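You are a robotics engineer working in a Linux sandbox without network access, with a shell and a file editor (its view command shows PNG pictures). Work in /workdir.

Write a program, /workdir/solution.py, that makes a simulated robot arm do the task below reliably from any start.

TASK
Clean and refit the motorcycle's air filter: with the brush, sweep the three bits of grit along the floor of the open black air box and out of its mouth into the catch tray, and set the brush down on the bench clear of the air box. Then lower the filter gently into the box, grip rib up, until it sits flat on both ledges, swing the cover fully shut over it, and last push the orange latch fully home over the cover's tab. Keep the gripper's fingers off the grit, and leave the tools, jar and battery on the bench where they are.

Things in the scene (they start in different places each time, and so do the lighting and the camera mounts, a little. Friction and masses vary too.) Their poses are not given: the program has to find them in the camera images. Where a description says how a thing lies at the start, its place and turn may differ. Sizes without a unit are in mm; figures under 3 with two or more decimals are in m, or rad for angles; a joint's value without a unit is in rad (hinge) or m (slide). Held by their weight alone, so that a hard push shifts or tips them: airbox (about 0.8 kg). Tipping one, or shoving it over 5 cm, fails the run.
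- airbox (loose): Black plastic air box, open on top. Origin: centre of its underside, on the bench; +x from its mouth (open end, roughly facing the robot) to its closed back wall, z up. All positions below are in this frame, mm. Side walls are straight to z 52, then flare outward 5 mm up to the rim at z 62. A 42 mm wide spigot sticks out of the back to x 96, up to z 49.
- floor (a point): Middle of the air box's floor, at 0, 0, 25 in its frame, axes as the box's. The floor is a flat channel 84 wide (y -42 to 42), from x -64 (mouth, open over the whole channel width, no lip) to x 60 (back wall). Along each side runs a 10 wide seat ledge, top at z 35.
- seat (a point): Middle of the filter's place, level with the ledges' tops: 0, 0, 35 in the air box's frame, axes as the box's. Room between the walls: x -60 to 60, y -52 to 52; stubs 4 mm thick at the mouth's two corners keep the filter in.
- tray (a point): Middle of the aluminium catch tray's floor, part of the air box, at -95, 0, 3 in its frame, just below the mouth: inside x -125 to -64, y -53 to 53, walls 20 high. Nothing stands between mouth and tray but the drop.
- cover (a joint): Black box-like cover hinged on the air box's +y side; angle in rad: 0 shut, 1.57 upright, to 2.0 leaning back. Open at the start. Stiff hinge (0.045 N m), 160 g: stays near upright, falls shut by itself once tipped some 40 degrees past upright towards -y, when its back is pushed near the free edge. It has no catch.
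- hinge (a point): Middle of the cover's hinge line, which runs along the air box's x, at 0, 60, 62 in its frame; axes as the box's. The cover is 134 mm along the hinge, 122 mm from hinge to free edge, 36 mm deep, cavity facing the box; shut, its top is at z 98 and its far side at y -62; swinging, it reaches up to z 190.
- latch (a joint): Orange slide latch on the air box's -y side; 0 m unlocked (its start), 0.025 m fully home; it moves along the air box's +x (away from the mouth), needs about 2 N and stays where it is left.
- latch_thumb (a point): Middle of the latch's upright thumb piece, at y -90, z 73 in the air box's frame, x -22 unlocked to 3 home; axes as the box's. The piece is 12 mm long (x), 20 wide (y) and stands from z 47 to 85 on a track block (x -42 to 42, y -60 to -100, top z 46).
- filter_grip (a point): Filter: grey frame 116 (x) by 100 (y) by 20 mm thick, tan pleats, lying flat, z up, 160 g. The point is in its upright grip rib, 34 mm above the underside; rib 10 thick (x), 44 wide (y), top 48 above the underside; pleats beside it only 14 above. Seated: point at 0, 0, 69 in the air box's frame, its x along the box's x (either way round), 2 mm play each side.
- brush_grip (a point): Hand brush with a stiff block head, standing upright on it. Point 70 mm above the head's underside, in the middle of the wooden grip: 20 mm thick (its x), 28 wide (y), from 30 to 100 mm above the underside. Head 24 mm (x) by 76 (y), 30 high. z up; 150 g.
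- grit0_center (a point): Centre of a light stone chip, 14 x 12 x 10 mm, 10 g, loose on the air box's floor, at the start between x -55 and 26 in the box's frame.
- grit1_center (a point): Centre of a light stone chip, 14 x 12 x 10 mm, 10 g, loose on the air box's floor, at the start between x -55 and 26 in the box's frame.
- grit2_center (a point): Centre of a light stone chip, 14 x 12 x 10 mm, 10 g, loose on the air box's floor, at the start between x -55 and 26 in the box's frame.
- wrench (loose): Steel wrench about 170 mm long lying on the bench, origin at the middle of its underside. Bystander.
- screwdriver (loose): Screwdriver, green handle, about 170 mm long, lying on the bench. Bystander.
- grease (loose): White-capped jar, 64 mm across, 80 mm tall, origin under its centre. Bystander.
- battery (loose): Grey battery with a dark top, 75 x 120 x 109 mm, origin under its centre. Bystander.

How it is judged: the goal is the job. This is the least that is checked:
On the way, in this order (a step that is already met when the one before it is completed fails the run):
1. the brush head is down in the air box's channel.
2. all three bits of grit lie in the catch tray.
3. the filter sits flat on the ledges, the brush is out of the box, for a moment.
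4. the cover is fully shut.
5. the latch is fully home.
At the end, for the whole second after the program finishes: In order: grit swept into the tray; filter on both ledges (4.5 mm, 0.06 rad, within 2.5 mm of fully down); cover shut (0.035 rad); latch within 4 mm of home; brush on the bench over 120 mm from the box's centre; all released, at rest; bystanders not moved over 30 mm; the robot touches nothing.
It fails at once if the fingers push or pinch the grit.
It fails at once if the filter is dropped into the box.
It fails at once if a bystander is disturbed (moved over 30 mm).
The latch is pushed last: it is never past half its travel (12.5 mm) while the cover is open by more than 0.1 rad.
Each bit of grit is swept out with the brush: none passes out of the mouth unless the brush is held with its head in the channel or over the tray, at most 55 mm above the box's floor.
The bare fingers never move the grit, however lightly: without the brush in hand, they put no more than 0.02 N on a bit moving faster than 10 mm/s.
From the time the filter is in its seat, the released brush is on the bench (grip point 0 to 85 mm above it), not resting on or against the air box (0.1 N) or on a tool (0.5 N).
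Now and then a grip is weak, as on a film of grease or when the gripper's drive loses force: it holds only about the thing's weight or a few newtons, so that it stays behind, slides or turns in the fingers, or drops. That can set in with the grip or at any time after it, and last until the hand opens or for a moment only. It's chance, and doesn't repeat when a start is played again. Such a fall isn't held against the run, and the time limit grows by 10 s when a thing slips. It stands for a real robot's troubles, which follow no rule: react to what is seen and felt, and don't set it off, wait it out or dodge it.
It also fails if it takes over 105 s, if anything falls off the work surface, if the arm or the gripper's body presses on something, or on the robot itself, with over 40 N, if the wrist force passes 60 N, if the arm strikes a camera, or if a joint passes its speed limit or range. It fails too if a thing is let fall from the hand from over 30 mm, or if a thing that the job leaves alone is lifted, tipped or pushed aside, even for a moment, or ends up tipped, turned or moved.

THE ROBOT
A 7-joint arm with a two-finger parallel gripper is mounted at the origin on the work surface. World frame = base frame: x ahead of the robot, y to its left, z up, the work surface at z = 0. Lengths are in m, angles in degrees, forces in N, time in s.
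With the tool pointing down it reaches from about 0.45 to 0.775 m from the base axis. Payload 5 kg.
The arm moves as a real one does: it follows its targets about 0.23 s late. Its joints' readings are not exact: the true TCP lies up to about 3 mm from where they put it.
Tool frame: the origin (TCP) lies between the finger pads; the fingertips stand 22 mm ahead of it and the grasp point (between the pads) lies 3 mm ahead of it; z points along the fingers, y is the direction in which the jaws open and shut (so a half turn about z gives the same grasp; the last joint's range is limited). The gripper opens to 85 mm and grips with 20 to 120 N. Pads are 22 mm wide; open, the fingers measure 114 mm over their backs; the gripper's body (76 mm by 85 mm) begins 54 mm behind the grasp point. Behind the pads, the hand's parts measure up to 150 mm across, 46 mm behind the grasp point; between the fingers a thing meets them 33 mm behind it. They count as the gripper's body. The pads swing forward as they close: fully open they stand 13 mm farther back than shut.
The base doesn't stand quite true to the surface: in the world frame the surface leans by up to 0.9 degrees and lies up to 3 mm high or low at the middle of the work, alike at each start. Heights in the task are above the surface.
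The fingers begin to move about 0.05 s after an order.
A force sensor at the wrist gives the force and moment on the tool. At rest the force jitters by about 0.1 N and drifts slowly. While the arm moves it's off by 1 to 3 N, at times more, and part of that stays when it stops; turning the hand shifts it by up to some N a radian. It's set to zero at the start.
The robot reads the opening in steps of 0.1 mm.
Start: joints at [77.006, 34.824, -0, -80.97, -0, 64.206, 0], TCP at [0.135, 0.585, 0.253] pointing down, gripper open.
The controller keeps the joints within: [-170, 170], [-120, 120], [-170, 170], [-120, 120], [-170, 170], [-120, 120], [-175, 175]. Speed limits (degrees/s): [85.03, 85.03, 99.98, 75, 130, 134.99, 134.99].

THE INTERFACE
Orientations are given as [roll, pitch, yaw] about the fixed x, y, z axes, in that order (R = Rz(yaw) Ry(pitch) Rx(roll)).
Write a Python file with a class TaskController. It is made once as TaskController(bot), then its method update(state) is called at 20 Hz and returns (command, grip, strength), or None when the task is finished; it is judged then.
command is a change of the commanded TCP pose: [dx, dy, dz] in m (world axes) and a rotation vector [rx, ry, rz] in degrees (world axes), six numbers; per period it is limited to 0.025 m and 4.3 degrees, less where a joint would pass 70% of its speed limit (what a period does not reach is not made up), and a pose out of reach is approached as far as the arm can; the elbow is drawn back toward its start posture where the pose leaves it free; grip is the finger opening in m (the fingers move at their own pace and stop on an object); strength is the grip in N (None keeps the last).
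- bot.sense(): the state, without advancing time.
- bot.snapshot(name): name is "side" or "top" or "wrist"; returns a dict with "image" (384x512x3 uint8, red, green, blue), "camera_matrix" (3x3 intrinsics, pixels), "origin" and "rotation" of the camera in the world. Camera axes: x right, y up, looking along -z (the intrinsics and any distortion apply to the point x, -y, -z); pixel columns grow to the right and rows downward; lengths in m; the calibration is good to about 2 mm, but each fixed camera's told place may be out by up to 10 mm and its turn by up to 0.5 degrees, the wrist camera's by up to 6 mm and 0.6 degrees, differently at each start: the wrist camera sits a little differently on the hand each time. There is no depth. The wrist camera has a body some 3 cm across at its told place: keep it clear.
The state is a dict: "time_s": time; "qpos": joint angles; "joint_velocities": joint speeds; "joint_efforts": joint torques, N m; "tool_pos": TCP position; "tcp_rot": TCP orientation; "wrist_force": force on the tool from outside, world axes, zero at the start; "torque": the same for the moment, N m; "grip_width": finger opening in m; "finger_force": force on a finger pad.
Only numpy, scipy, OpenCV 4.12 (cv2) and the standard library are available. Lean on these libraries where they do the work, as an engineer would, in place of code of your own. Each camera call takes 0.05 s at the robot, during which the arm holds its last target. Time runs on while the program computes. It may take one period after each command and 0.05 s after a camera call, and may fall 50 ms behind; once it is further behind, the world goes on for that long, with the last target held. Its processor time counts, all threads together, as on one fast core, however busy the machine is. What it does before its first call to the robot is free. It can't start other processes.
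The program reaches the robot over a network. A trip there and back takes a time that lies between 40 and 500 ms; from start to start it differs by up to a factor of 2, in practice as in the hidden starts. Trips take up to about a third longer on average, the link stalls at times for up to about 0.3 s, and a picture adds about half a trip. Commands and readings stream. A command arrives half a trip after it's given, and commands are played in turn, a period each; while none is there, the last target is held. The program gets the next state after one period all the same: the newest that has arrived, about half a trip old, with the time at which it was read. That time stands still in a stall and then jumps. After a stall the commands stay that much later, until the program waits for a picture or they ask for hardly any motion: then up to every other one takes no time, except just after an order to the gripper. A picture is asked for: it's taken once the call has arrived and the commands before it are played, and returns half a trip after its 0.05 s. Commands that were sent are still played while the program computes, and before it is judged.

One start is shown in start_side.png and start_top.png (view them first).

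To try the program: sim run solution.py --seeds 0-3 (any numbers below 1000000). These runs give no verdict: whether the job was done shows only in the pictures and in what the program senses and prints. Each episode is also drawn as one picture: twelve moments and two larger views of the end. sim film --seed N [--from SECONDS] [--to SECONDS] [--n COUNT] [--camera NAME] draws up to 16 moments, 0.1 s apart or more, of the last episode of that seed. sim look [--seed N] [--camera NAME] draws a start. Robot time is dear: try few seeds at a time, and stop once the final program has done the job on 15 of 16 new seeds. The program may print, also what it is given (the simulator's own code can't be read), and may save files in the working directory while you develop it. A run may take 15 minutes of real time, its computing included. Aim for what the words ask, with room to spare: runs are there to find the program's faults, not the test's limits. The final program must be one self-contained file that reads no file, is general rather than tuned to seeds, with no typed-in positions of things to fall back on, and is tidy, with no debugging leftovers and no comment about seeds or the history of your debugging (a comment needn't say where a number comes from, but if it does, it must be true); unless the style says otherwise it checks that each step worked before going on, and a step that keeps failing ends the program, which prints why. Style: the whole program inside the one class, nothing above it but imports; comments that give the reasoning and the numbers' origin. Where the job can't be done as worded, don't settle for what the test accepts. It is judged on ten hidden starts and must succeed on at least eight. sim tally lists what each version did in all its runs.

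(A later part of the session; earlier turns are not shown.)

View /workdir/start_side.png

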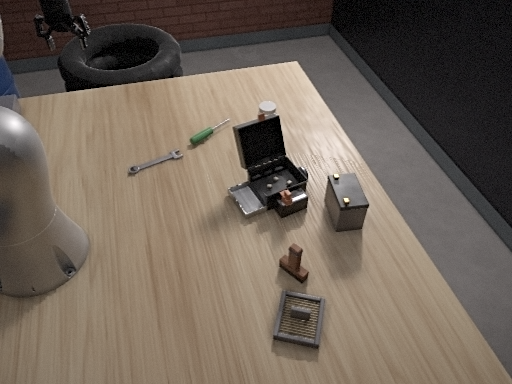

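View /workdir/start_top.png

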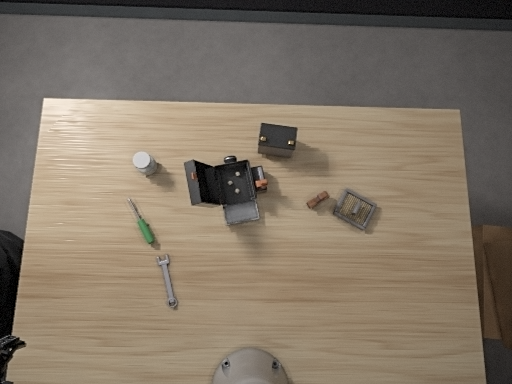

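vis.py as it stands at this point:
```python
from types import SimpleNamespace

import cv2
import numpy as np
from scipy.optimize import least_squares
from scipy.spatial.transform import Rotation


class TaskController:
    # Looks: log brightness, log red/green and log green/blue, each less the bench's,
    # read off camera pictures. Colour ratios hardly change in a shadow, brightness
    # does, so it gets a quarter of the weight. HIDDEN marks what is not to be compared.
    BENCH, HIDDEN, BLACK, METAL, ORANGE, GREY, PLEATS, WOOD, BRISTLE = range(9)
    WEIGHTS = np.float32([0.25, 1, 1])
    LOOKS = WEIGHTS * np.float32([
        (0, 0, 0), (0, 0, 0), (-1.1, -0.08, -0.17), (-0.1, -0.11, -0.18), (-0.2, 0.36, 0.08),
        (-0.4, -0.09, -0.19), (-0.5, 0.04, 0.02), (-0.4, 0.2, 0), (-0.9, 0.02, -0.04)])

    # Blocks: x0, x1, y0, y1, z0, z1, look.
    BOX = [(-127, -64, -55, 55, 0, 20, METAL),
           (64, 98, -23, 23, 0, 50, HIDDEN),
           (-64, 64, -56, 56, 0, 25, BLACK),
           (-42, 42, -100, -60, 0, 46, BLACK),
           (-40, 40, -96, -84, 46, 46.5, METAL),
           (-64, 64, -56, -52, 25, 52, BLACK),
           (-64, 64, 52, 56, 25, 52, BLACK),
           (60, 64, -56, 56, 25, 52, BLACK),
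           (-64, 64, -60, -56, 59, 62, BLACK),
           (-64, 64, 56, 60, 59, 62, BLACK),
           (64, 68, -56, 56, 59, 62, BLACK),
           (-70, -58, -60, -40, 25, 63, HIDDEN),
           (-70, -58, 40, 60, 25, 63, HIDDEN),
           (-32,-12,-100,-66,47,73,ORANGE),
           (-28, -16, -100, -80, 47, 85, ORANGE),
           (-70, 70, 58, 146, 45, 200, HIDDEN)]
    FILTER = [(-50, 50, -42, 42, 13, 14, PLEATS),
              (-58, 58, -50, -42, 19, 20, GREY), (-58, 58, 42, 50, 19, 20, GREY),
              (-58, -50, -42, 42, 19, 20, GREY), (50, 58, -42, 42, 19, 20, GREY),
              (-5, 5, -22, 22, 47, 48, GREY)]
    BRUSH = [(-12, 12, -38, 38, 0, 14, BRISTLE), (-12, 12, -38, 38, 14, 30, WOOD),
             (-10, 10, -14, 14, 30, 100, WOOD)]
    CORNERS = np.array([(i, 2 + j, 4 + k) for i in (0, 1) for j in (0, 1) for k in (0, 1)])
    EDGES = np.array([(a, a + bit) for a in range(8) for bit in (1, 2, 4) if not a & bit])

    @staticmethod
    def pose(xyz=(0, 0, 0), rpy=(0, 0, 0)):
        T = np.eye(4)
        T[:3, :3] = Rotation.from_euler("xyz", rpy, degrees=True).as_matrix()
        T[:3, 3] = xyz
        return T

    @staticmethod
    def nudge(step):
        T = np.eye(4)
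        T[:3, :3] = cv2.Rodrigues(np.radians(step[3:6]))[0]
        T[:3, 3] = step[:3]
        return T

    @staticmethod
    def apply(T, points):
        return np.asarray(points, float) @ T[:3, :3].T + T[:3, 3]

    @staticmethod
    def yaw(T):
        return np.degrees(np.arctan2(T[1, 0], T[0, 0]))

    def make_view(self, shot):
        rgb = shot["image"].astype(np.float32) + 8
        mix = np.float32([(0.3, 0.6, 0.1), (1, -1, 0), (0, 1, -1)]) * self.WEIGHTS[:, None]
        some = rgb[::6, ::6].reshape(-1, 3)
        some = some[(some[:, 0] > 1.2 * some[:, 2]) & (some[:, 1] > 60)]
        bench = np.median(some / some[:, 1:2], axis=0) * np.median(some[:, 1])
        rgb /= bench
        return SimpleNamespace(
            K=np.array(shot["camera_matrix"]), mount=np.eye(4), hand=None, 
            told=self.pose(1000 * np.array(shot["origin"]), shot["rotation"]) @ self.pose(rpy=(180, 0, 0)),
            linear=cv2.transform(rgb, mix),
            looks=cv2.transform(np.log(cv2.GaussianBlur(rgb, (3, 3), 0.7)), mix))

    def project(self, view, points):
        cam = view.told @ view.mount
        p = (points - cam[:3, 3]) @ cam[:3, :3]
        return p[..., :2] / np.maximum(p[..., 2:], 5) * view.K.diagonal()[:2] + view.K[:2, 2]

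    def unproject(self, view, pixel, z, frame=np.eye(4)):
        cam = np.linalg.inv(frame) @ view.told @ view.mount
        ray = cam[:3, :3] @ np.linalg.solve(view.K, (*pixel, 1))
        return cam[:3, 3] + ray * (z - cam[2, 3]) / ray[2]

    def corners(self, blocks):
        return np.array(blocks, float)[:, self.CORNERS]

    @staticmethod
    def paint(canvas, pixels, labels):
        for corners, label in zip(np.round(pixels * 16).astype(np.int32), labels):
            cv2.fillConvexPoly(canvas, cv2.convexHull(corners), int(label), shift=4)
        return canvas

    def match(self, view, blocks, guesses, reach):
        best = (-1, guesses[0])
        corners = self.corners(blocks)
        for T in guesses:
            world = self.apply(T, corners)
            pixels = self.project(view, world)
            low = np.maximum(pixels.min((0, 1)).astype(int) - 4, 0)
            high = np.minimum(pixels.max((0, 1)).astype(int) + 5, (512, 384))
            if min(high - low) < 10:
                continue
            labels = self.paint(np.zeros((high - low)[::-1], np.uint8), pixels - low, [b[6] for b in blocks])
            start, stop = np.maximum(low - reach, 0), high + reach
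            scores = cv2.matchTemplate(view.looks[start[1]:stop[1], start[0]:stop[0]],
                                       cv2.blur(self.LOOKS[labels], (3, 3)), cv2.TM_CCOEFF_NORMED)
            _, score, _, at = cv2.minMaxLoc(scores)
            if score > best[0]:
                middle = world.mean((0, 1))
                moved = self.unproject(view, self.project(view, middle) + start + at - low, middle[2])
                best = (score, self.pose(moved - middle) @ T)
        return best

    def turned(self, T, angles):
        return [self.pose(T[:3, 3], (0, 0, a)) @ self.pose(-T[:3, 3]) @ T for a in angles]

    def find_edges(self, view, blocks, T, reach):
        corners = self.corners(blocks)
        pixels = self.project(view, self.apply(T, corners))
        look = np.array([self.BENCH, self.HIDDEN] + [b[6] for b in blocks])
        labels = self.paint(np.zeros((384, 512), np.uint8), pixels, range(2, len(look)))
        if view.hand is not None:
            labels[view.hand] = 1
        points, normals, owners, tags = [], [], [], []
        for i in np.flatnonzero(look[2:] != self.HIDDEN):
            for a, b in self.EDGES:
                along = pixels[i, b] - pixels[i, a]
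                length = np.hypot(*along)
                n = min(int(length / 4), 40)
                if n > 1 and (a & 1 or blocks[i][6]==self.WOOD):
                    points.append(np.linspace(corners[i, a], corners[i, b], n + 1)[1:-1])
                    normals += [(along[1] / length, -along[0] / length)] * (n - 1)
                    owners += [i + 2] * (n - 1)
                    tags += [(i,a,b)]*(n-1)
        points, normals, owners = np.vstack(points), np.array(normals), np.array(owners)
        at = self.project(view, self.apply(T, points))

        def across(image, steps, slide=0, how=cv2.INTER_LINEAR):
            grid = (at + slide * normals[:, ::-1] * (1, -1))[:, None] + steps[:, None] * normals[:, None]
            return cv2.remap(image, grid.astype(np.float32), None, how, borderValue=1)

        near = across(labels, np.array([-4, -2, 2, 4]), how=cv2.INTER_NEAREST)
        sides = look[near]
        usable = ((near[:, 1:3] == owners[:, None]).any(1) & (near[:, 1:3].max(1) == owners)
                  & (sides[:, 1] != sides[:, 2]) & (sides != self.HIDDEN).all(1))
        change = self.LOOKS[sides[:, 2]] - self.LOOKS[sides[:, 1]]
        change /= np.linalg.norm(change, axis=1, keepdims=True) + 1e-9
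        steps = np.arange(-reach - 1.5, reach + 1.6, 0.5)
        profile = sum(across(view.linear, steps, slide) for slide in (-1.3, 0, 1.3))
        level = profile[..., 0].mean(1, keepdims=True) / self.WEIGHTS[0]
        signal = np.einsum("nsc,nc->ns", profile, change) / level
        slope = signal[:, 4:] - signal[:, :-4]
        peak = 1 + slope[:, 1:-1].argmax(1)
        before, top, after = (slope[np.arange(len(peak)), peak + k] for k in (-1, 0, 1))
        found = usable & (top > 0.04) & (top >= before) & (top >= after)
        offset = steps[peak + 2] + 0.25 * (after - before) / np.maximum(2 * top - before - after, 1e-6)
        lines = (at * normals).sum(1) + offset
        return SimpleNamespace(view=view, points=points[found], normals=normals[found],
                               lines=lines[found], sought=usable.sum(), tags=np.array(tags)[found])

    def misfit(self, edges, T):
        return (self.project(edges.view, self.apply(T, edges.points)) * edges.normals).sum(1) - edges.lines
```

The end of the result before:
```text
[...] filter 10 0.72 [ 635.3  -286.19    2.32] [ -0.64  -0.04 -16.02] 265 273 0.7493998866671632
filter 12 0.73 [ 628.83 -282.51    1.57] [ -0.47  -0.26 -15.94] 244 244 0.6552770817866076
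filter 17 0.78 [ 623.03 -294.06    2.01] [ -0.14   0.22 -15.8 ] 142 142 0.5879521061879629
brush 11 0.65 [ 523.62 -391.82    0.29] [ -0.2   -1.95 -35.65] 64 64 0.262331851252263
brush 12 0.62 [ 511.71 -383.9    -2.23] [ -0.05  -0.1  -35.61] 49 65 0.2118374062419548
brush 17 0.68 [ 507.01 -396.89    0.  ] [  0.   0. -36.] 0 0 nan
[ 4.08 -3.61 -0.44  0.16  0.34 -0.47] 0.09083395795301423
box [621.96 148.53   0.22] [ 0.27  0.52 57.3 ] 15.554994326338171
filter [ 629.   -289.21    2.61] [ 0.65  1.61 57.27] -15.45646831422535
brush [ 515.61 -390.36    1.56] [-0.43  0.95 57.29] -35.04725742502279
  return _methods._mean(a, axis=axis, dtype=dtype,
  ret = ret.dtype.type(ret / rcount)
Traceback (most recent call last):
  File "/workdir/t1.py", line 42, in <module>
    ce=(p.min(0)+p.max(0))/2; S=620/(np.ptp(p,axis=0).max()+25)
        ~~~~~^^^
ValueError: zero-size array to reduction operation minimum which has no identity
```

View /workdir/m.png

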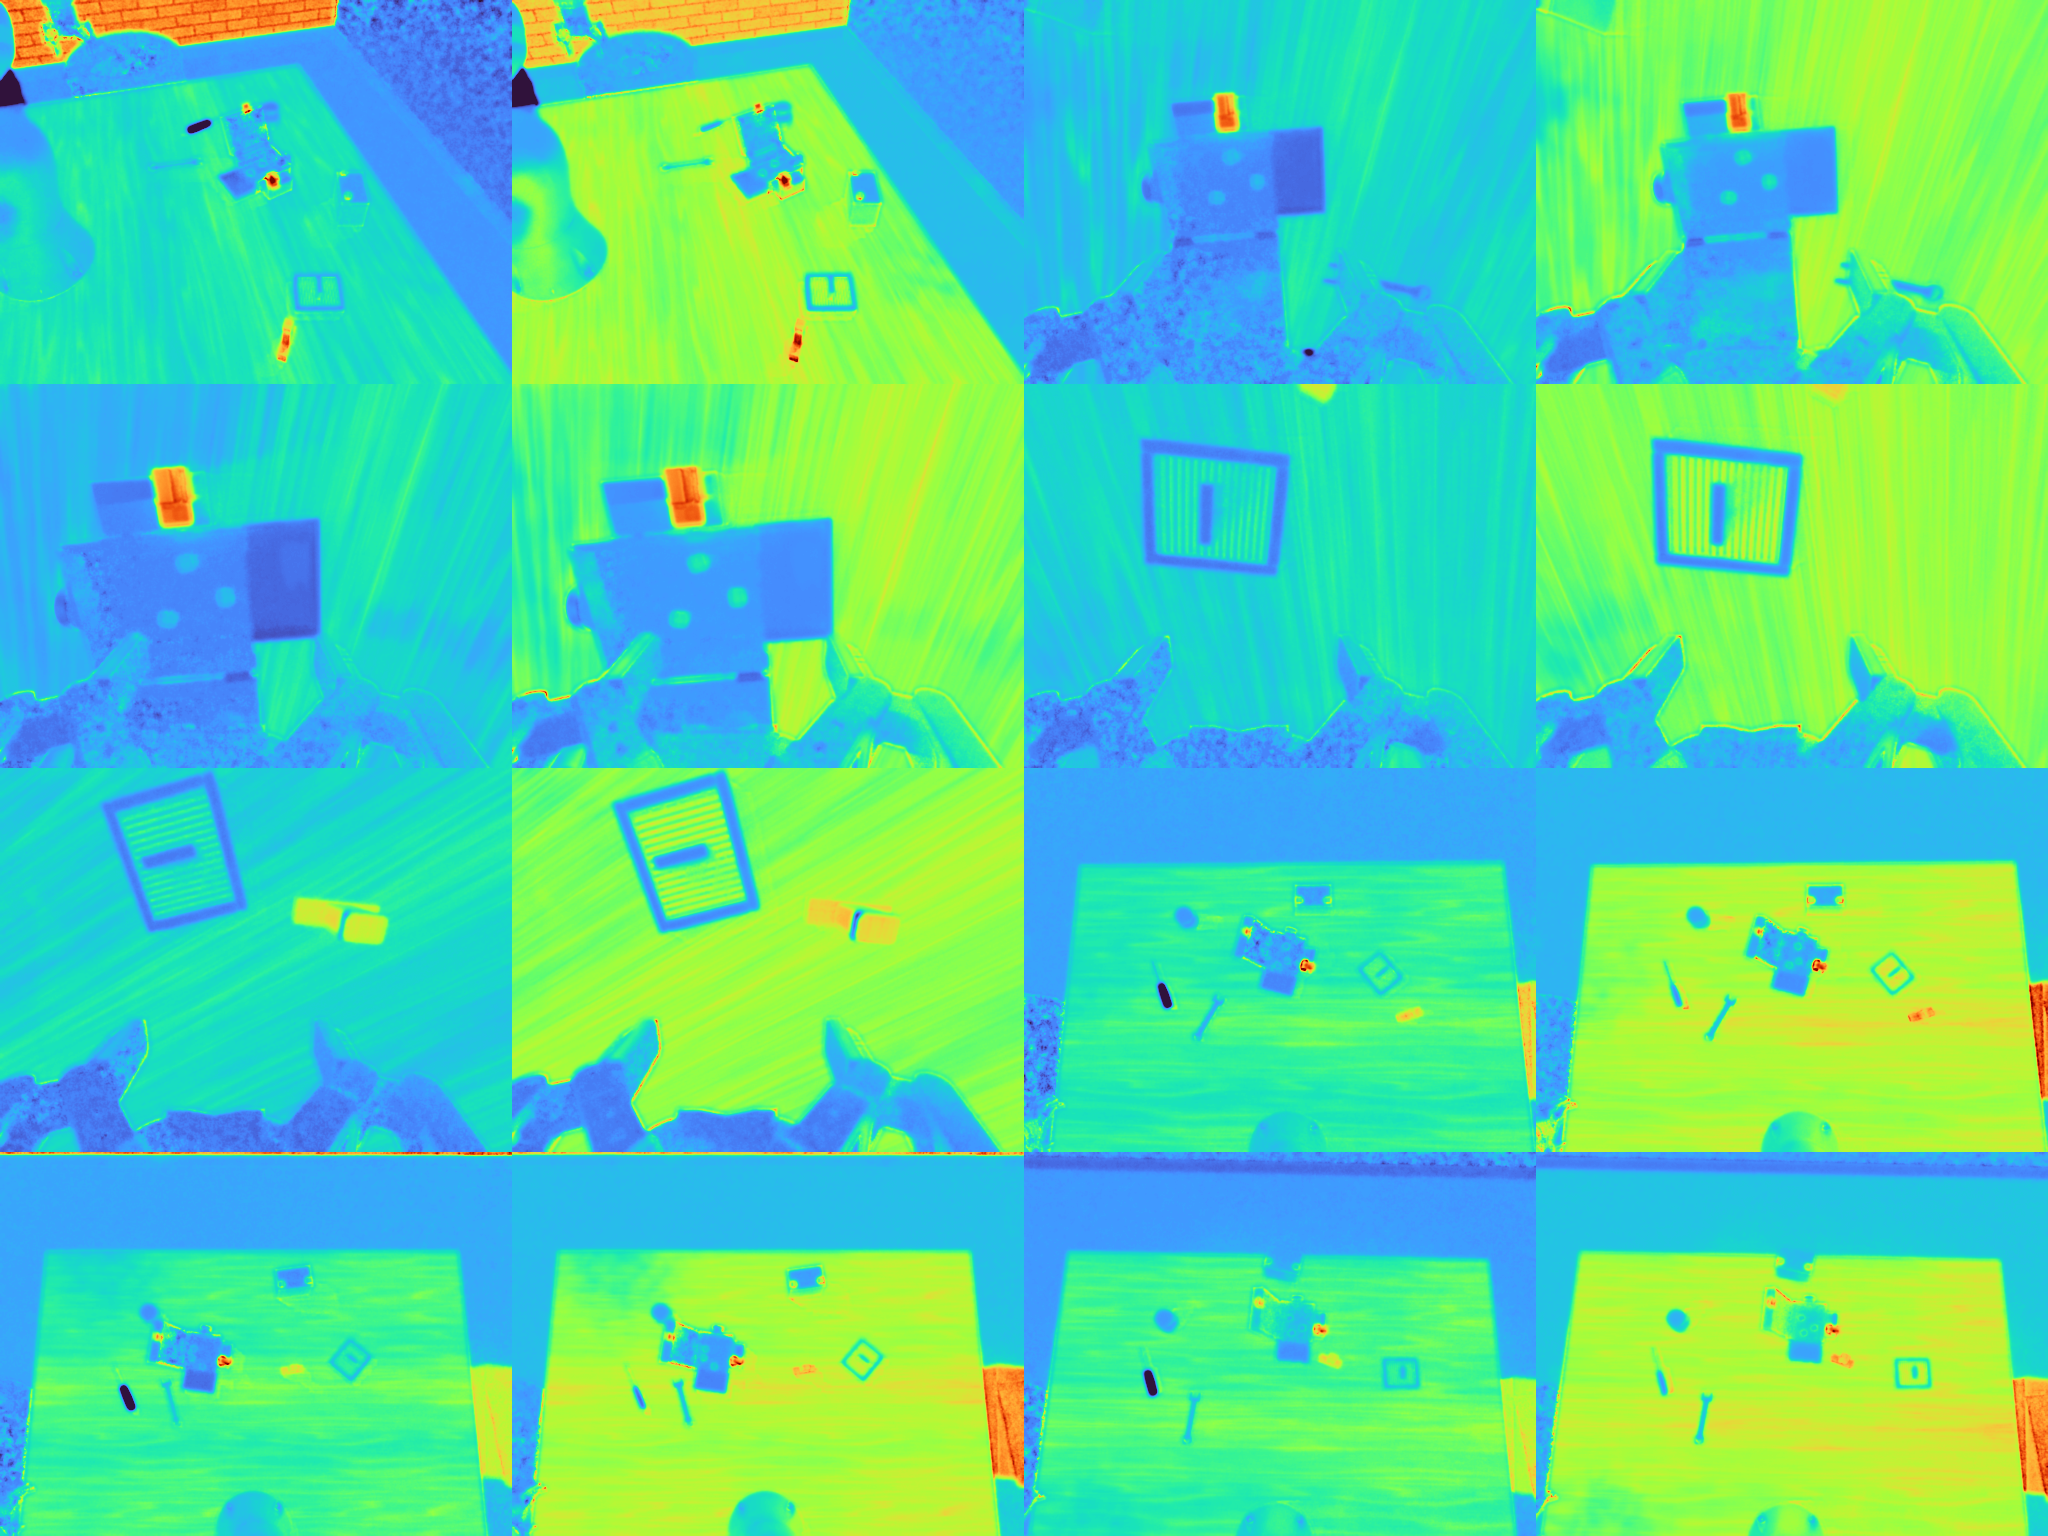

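```bash
cd /workdir; sed -i "s/\[11,12,17\]/[11,12]/" t1.py; python3 t1.py | tail -n +20
```

View /workdir/m.png

```text
[ 4.08 -3.61 -0.44  0.16  0.34 -0.47] 0.09032730595841881
box [621.96 148.53   0.22] [ 0.27  0.52 57.3 ] 15.554757464611365
filter [ 629.   -289.21    2.61] [ 0.65  1.61 57.27] -15.45620550104448
brush [ 515.61 -390.36    1.55] [-0.43  0.95 57.29] -35.04922788514578
('box', 0, 'x', -127.0, 20.0) [ 0.31  0.28 -0.71 -0.35 -0.59  0.07]
('box', 0, 'y', -55.0, 20.0) [-0.56 -1.08 -0.78 -0.58 -0.63]
('box', 0, 'y', 55.0, 20.0) [ 1.26  1.42 -0.07  1.66  1.72]
('box', 2, 'x', -64.0, 25.0) [-0.11  0.18  0.02  0.3   0.46 -0.33]
('box', 3, 'x', -42.0, 46.0) [ 0.14  0.01  0.14 -0.4 ]
('box', 3, 'x', 42.0, 46.0) [ 0.28  0.32 -0.12  0.47  0.75  0.17]
('box', 3, 'y', -100.0, 46.0) [0.58 0.3  0.34 0.09]
('box', 4, 'x', 40.0, 46.5) [-0.43 -1.43]
('box', 4, 'y', -96.0, 46.5) [-0.18 -0.33  0.04 -0.26  0.09  0.14]
('box', 4, 'y', -84.0, 46.5) [-0.71 -0.39 -0.12 -0.3  -0.04 -0.58]
('box', 8, 'y', -60.0, 62.0) [0.5  0.36 0.52 0.38 0.6 ]
('box', 10, 'x', 68.0, 62.0) [-0.28  0.23 -0.95  0.12  0.17 -0.52]
('box', 13, 'x', -32.0, 73.0) [0.45 0.8  0.28]
('box', 13, 'x', -12.0, 73.0) [-0.04 -1.33 -1.41  0.05]
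('box', 13, 'y', -66.0, 73.0) [ 0.31  0.08 -0.21]
('box', 14, 'x', -16.0, 85.0) [-1.49]
('box', 14, 'y', -100.0, 85.0) [-0.01]
('brush', 1, 'x', -12.0, 14.0) [1.49]
('brush', 1, 'x', -12.0, 30.0) [-0.08]
('brush', 1, 'x', 12.0, 14.0) [-1.2]
('brush', 1, 'x', 12.0, 30.0) [0.03]
('brush', 1, 'y', -38.0, 30.0) [0.42]
('brush', 1, 'y', 38.0, 14.0) [-1.23]
('brush', 1, 'y', 38.0, 30.0) [0.09]
('brush', 2, 'x', -10.0, 100.0) [0.53]
('brush', 2, 'x', 10.0, 100.0) [-0.27]
('brush', 2, 'y', -14.0, 100.0) [ 0.11 -0.14]
('brush', 2, 'y', 14.0, 100.0) [-0.22]
('filter', 0, 'x', 50.0, 14.0) [2.21]
('filter', 0, 'y', -42.0, 14.0) [-1.83]
('filter', 0, 'y', 42.0, 14.0) [1.98]
('filter', 1, 'y', -50.0, 20.0) [-0.56 -0.06 -0.1  -0.11]
('filter', 1, 'y', -42.0, 20.0) [1.45 1.33 0.88 1.86]
('filter', 2, 'y', 42.0, 20.0) [-2.17 -0.88 -0.88 -1.86]
('filter', 2, 'y', 50.0, 20.0) [0.3  0.33 0.43 0.71]
('filter', 3, 'x', -58.0, 20.0) [-0.5  -0.23 -0.26 -0.38]
('filter', 3, 'x', -50.0, 20.0) [2.7  1.28 1.63 0.81]
('filter', 4, 'x', 50.0, 20.0) [-1.38 -0.59 -0.89 -1.05]
('filter', 4, 'x', 58.0, 20.0) [0.09 0.36 0.13 0.19]
('filter', 5, 'x', -5.0, 48.0) [-0.32  0.32  0.28  0.24]
('filter', 5, 'x', 5.0, 48.0) [ 2.23  0.39 -0.8  -0.91]
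```

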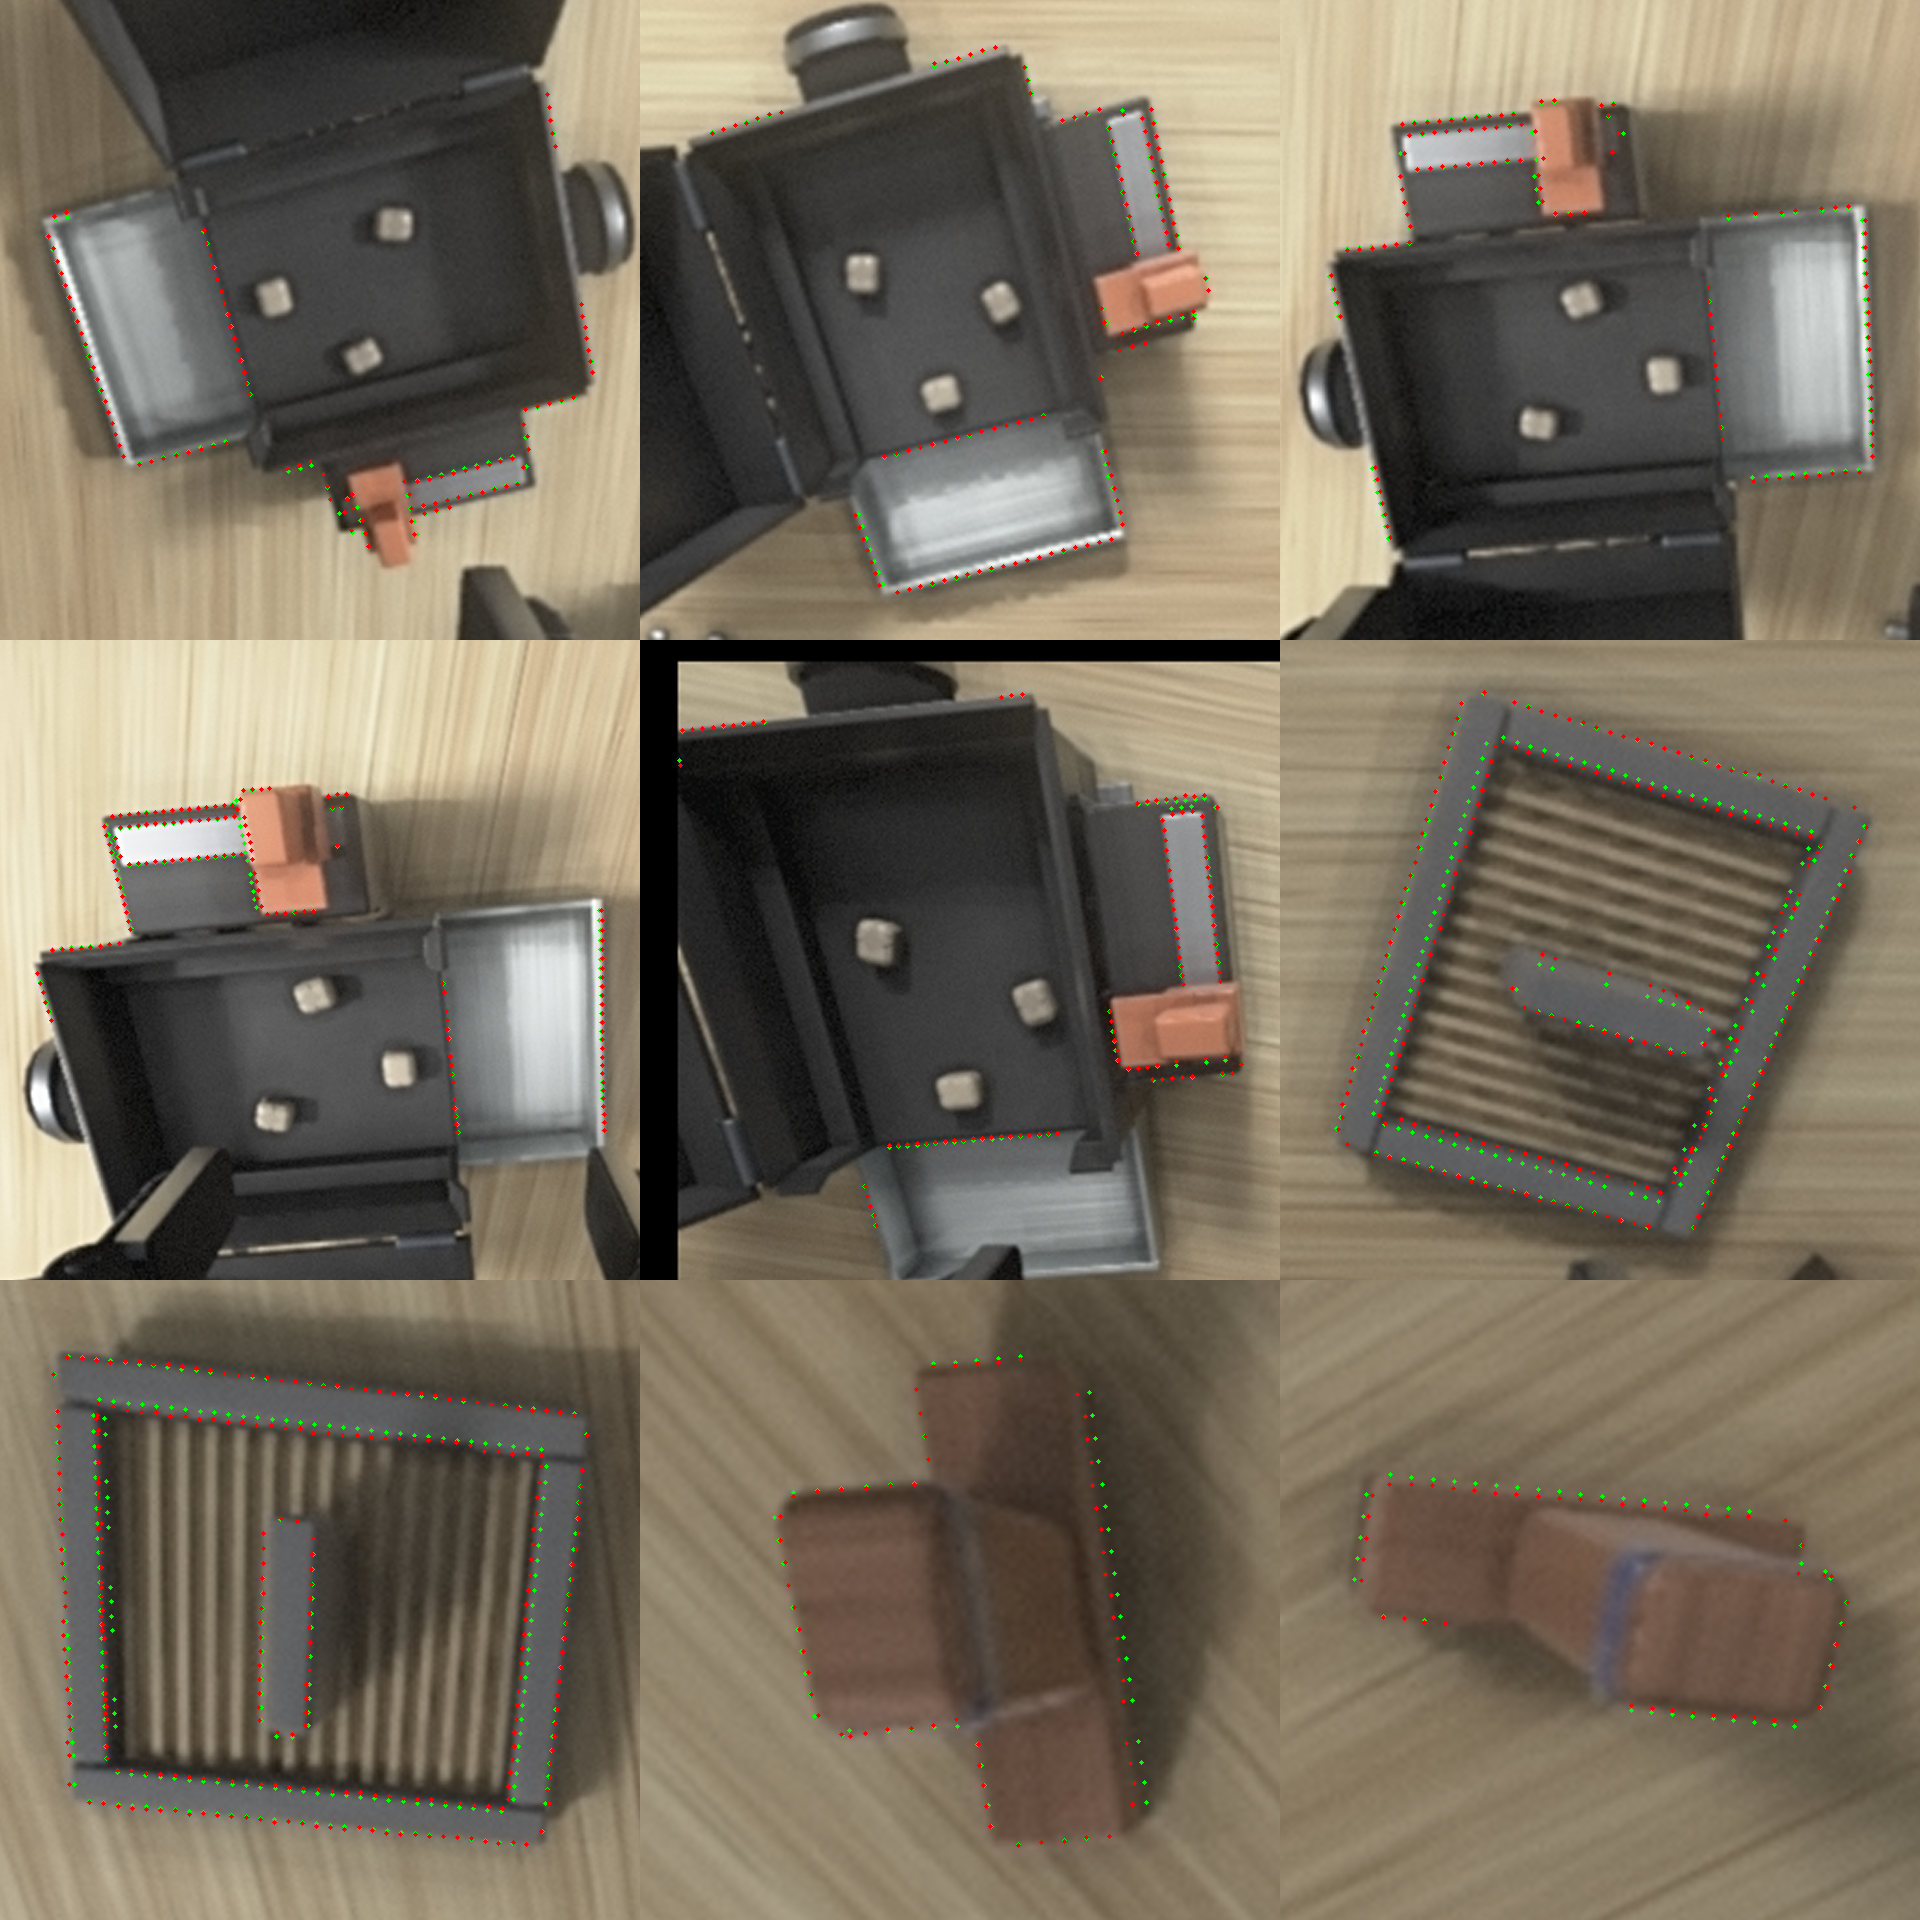

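```bash
cd /workdir; python3 - <<'E'
s=open('vis.py').read()
s=s.replace("(-127, -64, -55, 55, 0, 20","(-128, -64, -56, 56, 0, 20").replace("(-40, 40, -96","(-39, 39, -96")
s=s.replace("(-32,-12,-100,-66,47,73,ORANGE),","(-33,-11,-100,-80,47,55,ORANGE),(-31,-13,-82,-66,68,73,ORANGE),")
s=s.replace("(-50, 50, -42, 42, 13, 14","(-48, 48, -40, 40, 19, 20").replace("-50, -42, 19","-50, -40, 19").replace("58, 42, 50","58, 40, 50").replace("(-58, -50, -42, 42","(-58, -48, -40, 40").replace("(50, 58, -42, 42","(48, 58, -40, 40").replace("0, 14, BRISTLE","0, 18, BRISTLE").replace("38, 14, 30","38, 18, 30")
open('vis.py','w').write(s)
E
cat >> t1.py <<'E'
ims=[]
for i in (10,4):
    im=cv2.resize(o[i][1]['image'][224:384,50:410,::-1],None,fx=5,fy=5,interpolation=cv2.INTER_CUBIC); im=(255*(im/255)**.6).astype(np.uint8)
    C=c.corners([(-11,11,42.5,50,-28.5,9,0),(-11,11,-50,-42.5,-28.5,9,0)])
    st=o[i][2]; H=c.pose(st['tool_pos']*1000,st['tcp_rot'])
    p=(c.project(V[i],c.apply(H,C))-(50,224)+.5)*5
    for q in p:
        for a,b in c.EDGES: cv2.line(im,tuple(q[a].astype(int)),tuple(q[b].astype(int)),(0,255,0),1)
    ims.append(im)
cv2.imwrite('m.png',np.vstack(ims))
print(np.linalg.inv(H)@V[i].told@V[i].mount)
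E
python3 t1.py | tail -n +20
```

View /workdir/m.png

```text
[ 3.81 -2.87 -0.43  0.23  0.36 -0.35] -0.10229825881531127
box [622.59 148.61   0.81] [-0.58  0.53 57.29] 15.405667947485302
filter [ 628.97 -288.99    4.79] [ 0.19  1.19 57.29] -15.554454759886228
brush [ 515.7  -390.02    2.66] [-0.51  0.98 57.29] -35.345491522304506
('box', 0, 'x', -128.0, 20.0) [ 0.33  0.14 -0.25  0.09  0.36  0.42]
('box', 0, 'y', -56.0, 20.0) [-0.18 -0.21  0.12 -0.14 -0.15]
('box', 0, 'y', 56.0, 20.0) [ 0.6   0.7   0.86 -0.14  0.6   0.61]
('box', 2, 'x', -64.0, 25.0) [-0.56 -0.3  -0.1   0.18 -0.12 -0.66]
('box', 3, 'x', -42.0, 46.0) [-0.    0.16 -0.25]
('box', 3, 'x', 42.0, 46.0) [ 0.21  0.32 -0.2   0.26  0.57  0.17]
('box', 3, 'y', -100.0, 46.0) [0.35 0.28 0.25 0.21]
('box', 4, 'x', 39.0, 46.5) [ 0.37 -0.59]
('box', 4, 'y', -96.0, 46.5) [-0.24 -0.35 -0.07 -0.13  0.05  0.04]
('box', 4, 'y', -84.0, 46.5) [-0.82 -0.45 -0.21 -0.19 -0.1  -0.74]
('box', 8, 'y', -60.0, 62.0) [0.42 0.29 0.31 0.32 0.44]
('box', 10, 'x', 68.0, 62.0) [-0.34  0.27 -1.04 -0.34 -0.02 -0.56]
('box', 13, 'x', -33.0, 55.0) [2.64]
('box', 13, 'x', -11.0, 55.0) [-2.55 -1.45]
('box', 14, 'x', -31.0, 73.0) [-1.79 -0.51]
('box', 14, 'x', -13.0, 73.0) [0.22 0.34 1.72]
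('box', 14, 'y', -66.0, 73.0) [ 0.67 -0.06  0.09 -0.4 ]
('box', 15, 'x', -28.0, 85.0) [-0.64  0.08]
('box', 15, 'x', -16.0, 85.0) [ 0.36 -0.61]
('box', 15, 'y', -100.0, 85.0) [-0.07]
('brush', 1, 'x', -12.0, 18.0) [0.79]
('brush', 1, 'x', -12.0, 30.0) [-0.42]
('brush', 1, 'x', 12.0, 18.0) [-1.1]
('brush', 1, 'x', 12.0, 30.0) [0.1]
('brush', 1, 'y', -38.0, 30.0) [0.31]
('brush', 1, 'y', 38.0, 18.0) [-0.79]
('brush', 1, 'y', 38.0, 30.0) [-0.29]
('brush', 2, 'x', -10.0, 100.0) [0.38]
('brush', 2, 'x', 10.0, 100.0) [-0.17]
('brush', 2, 'y', -14.0, 100.0) [ 0.12 -0.03]
('brush', 2, 'y', 14.0, 100.0) [-0.34]
('filter', 1, 'y', -50.0, 20.0) [-0.05  0.27 -0.12  0.01]
('filter', 1, 'y', -40.0, 20.0) [-0.4  -0.38 -1.15  0.  ]
('filter', 2, 'y', 40.0, 20.0) [0.06 0.75 0.5  0.16]
('filter', 2, 'y', 50.0, 20.0) [ 0.44 -0.15 -0.49  0.64]
('filter', 3, 'x', -58.0, 20.0) [-0.13  0.03 -0.04 -0.39]
('filter', 3, 'x', -48.0, 20.0) [ 1.   -0.44 -0.19 -1.24]
('filter', 4, 'x', 48.0, 20.0) [0.29 0.97 0.72 0.32]
('filter', 4, 'x', 58.0, 20.0) [-0.39 -0.34 -0.46 -0.39]
('filter', 5, 'x', -5.0, 48.0) [-0.07  0.39  0.31  0.04]
('filter', 5, 'x', 5.0, 48.0) [ 2.07  0.34 -0.82 -1.11]
[[   0.01   -0.96   -0.29   77.73]
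 [   1.      0.01    0.01    9.99]
 [  -0.     -0.29    0.96 -119.46]
 [   0.      0.      0.      1.  ]]
```

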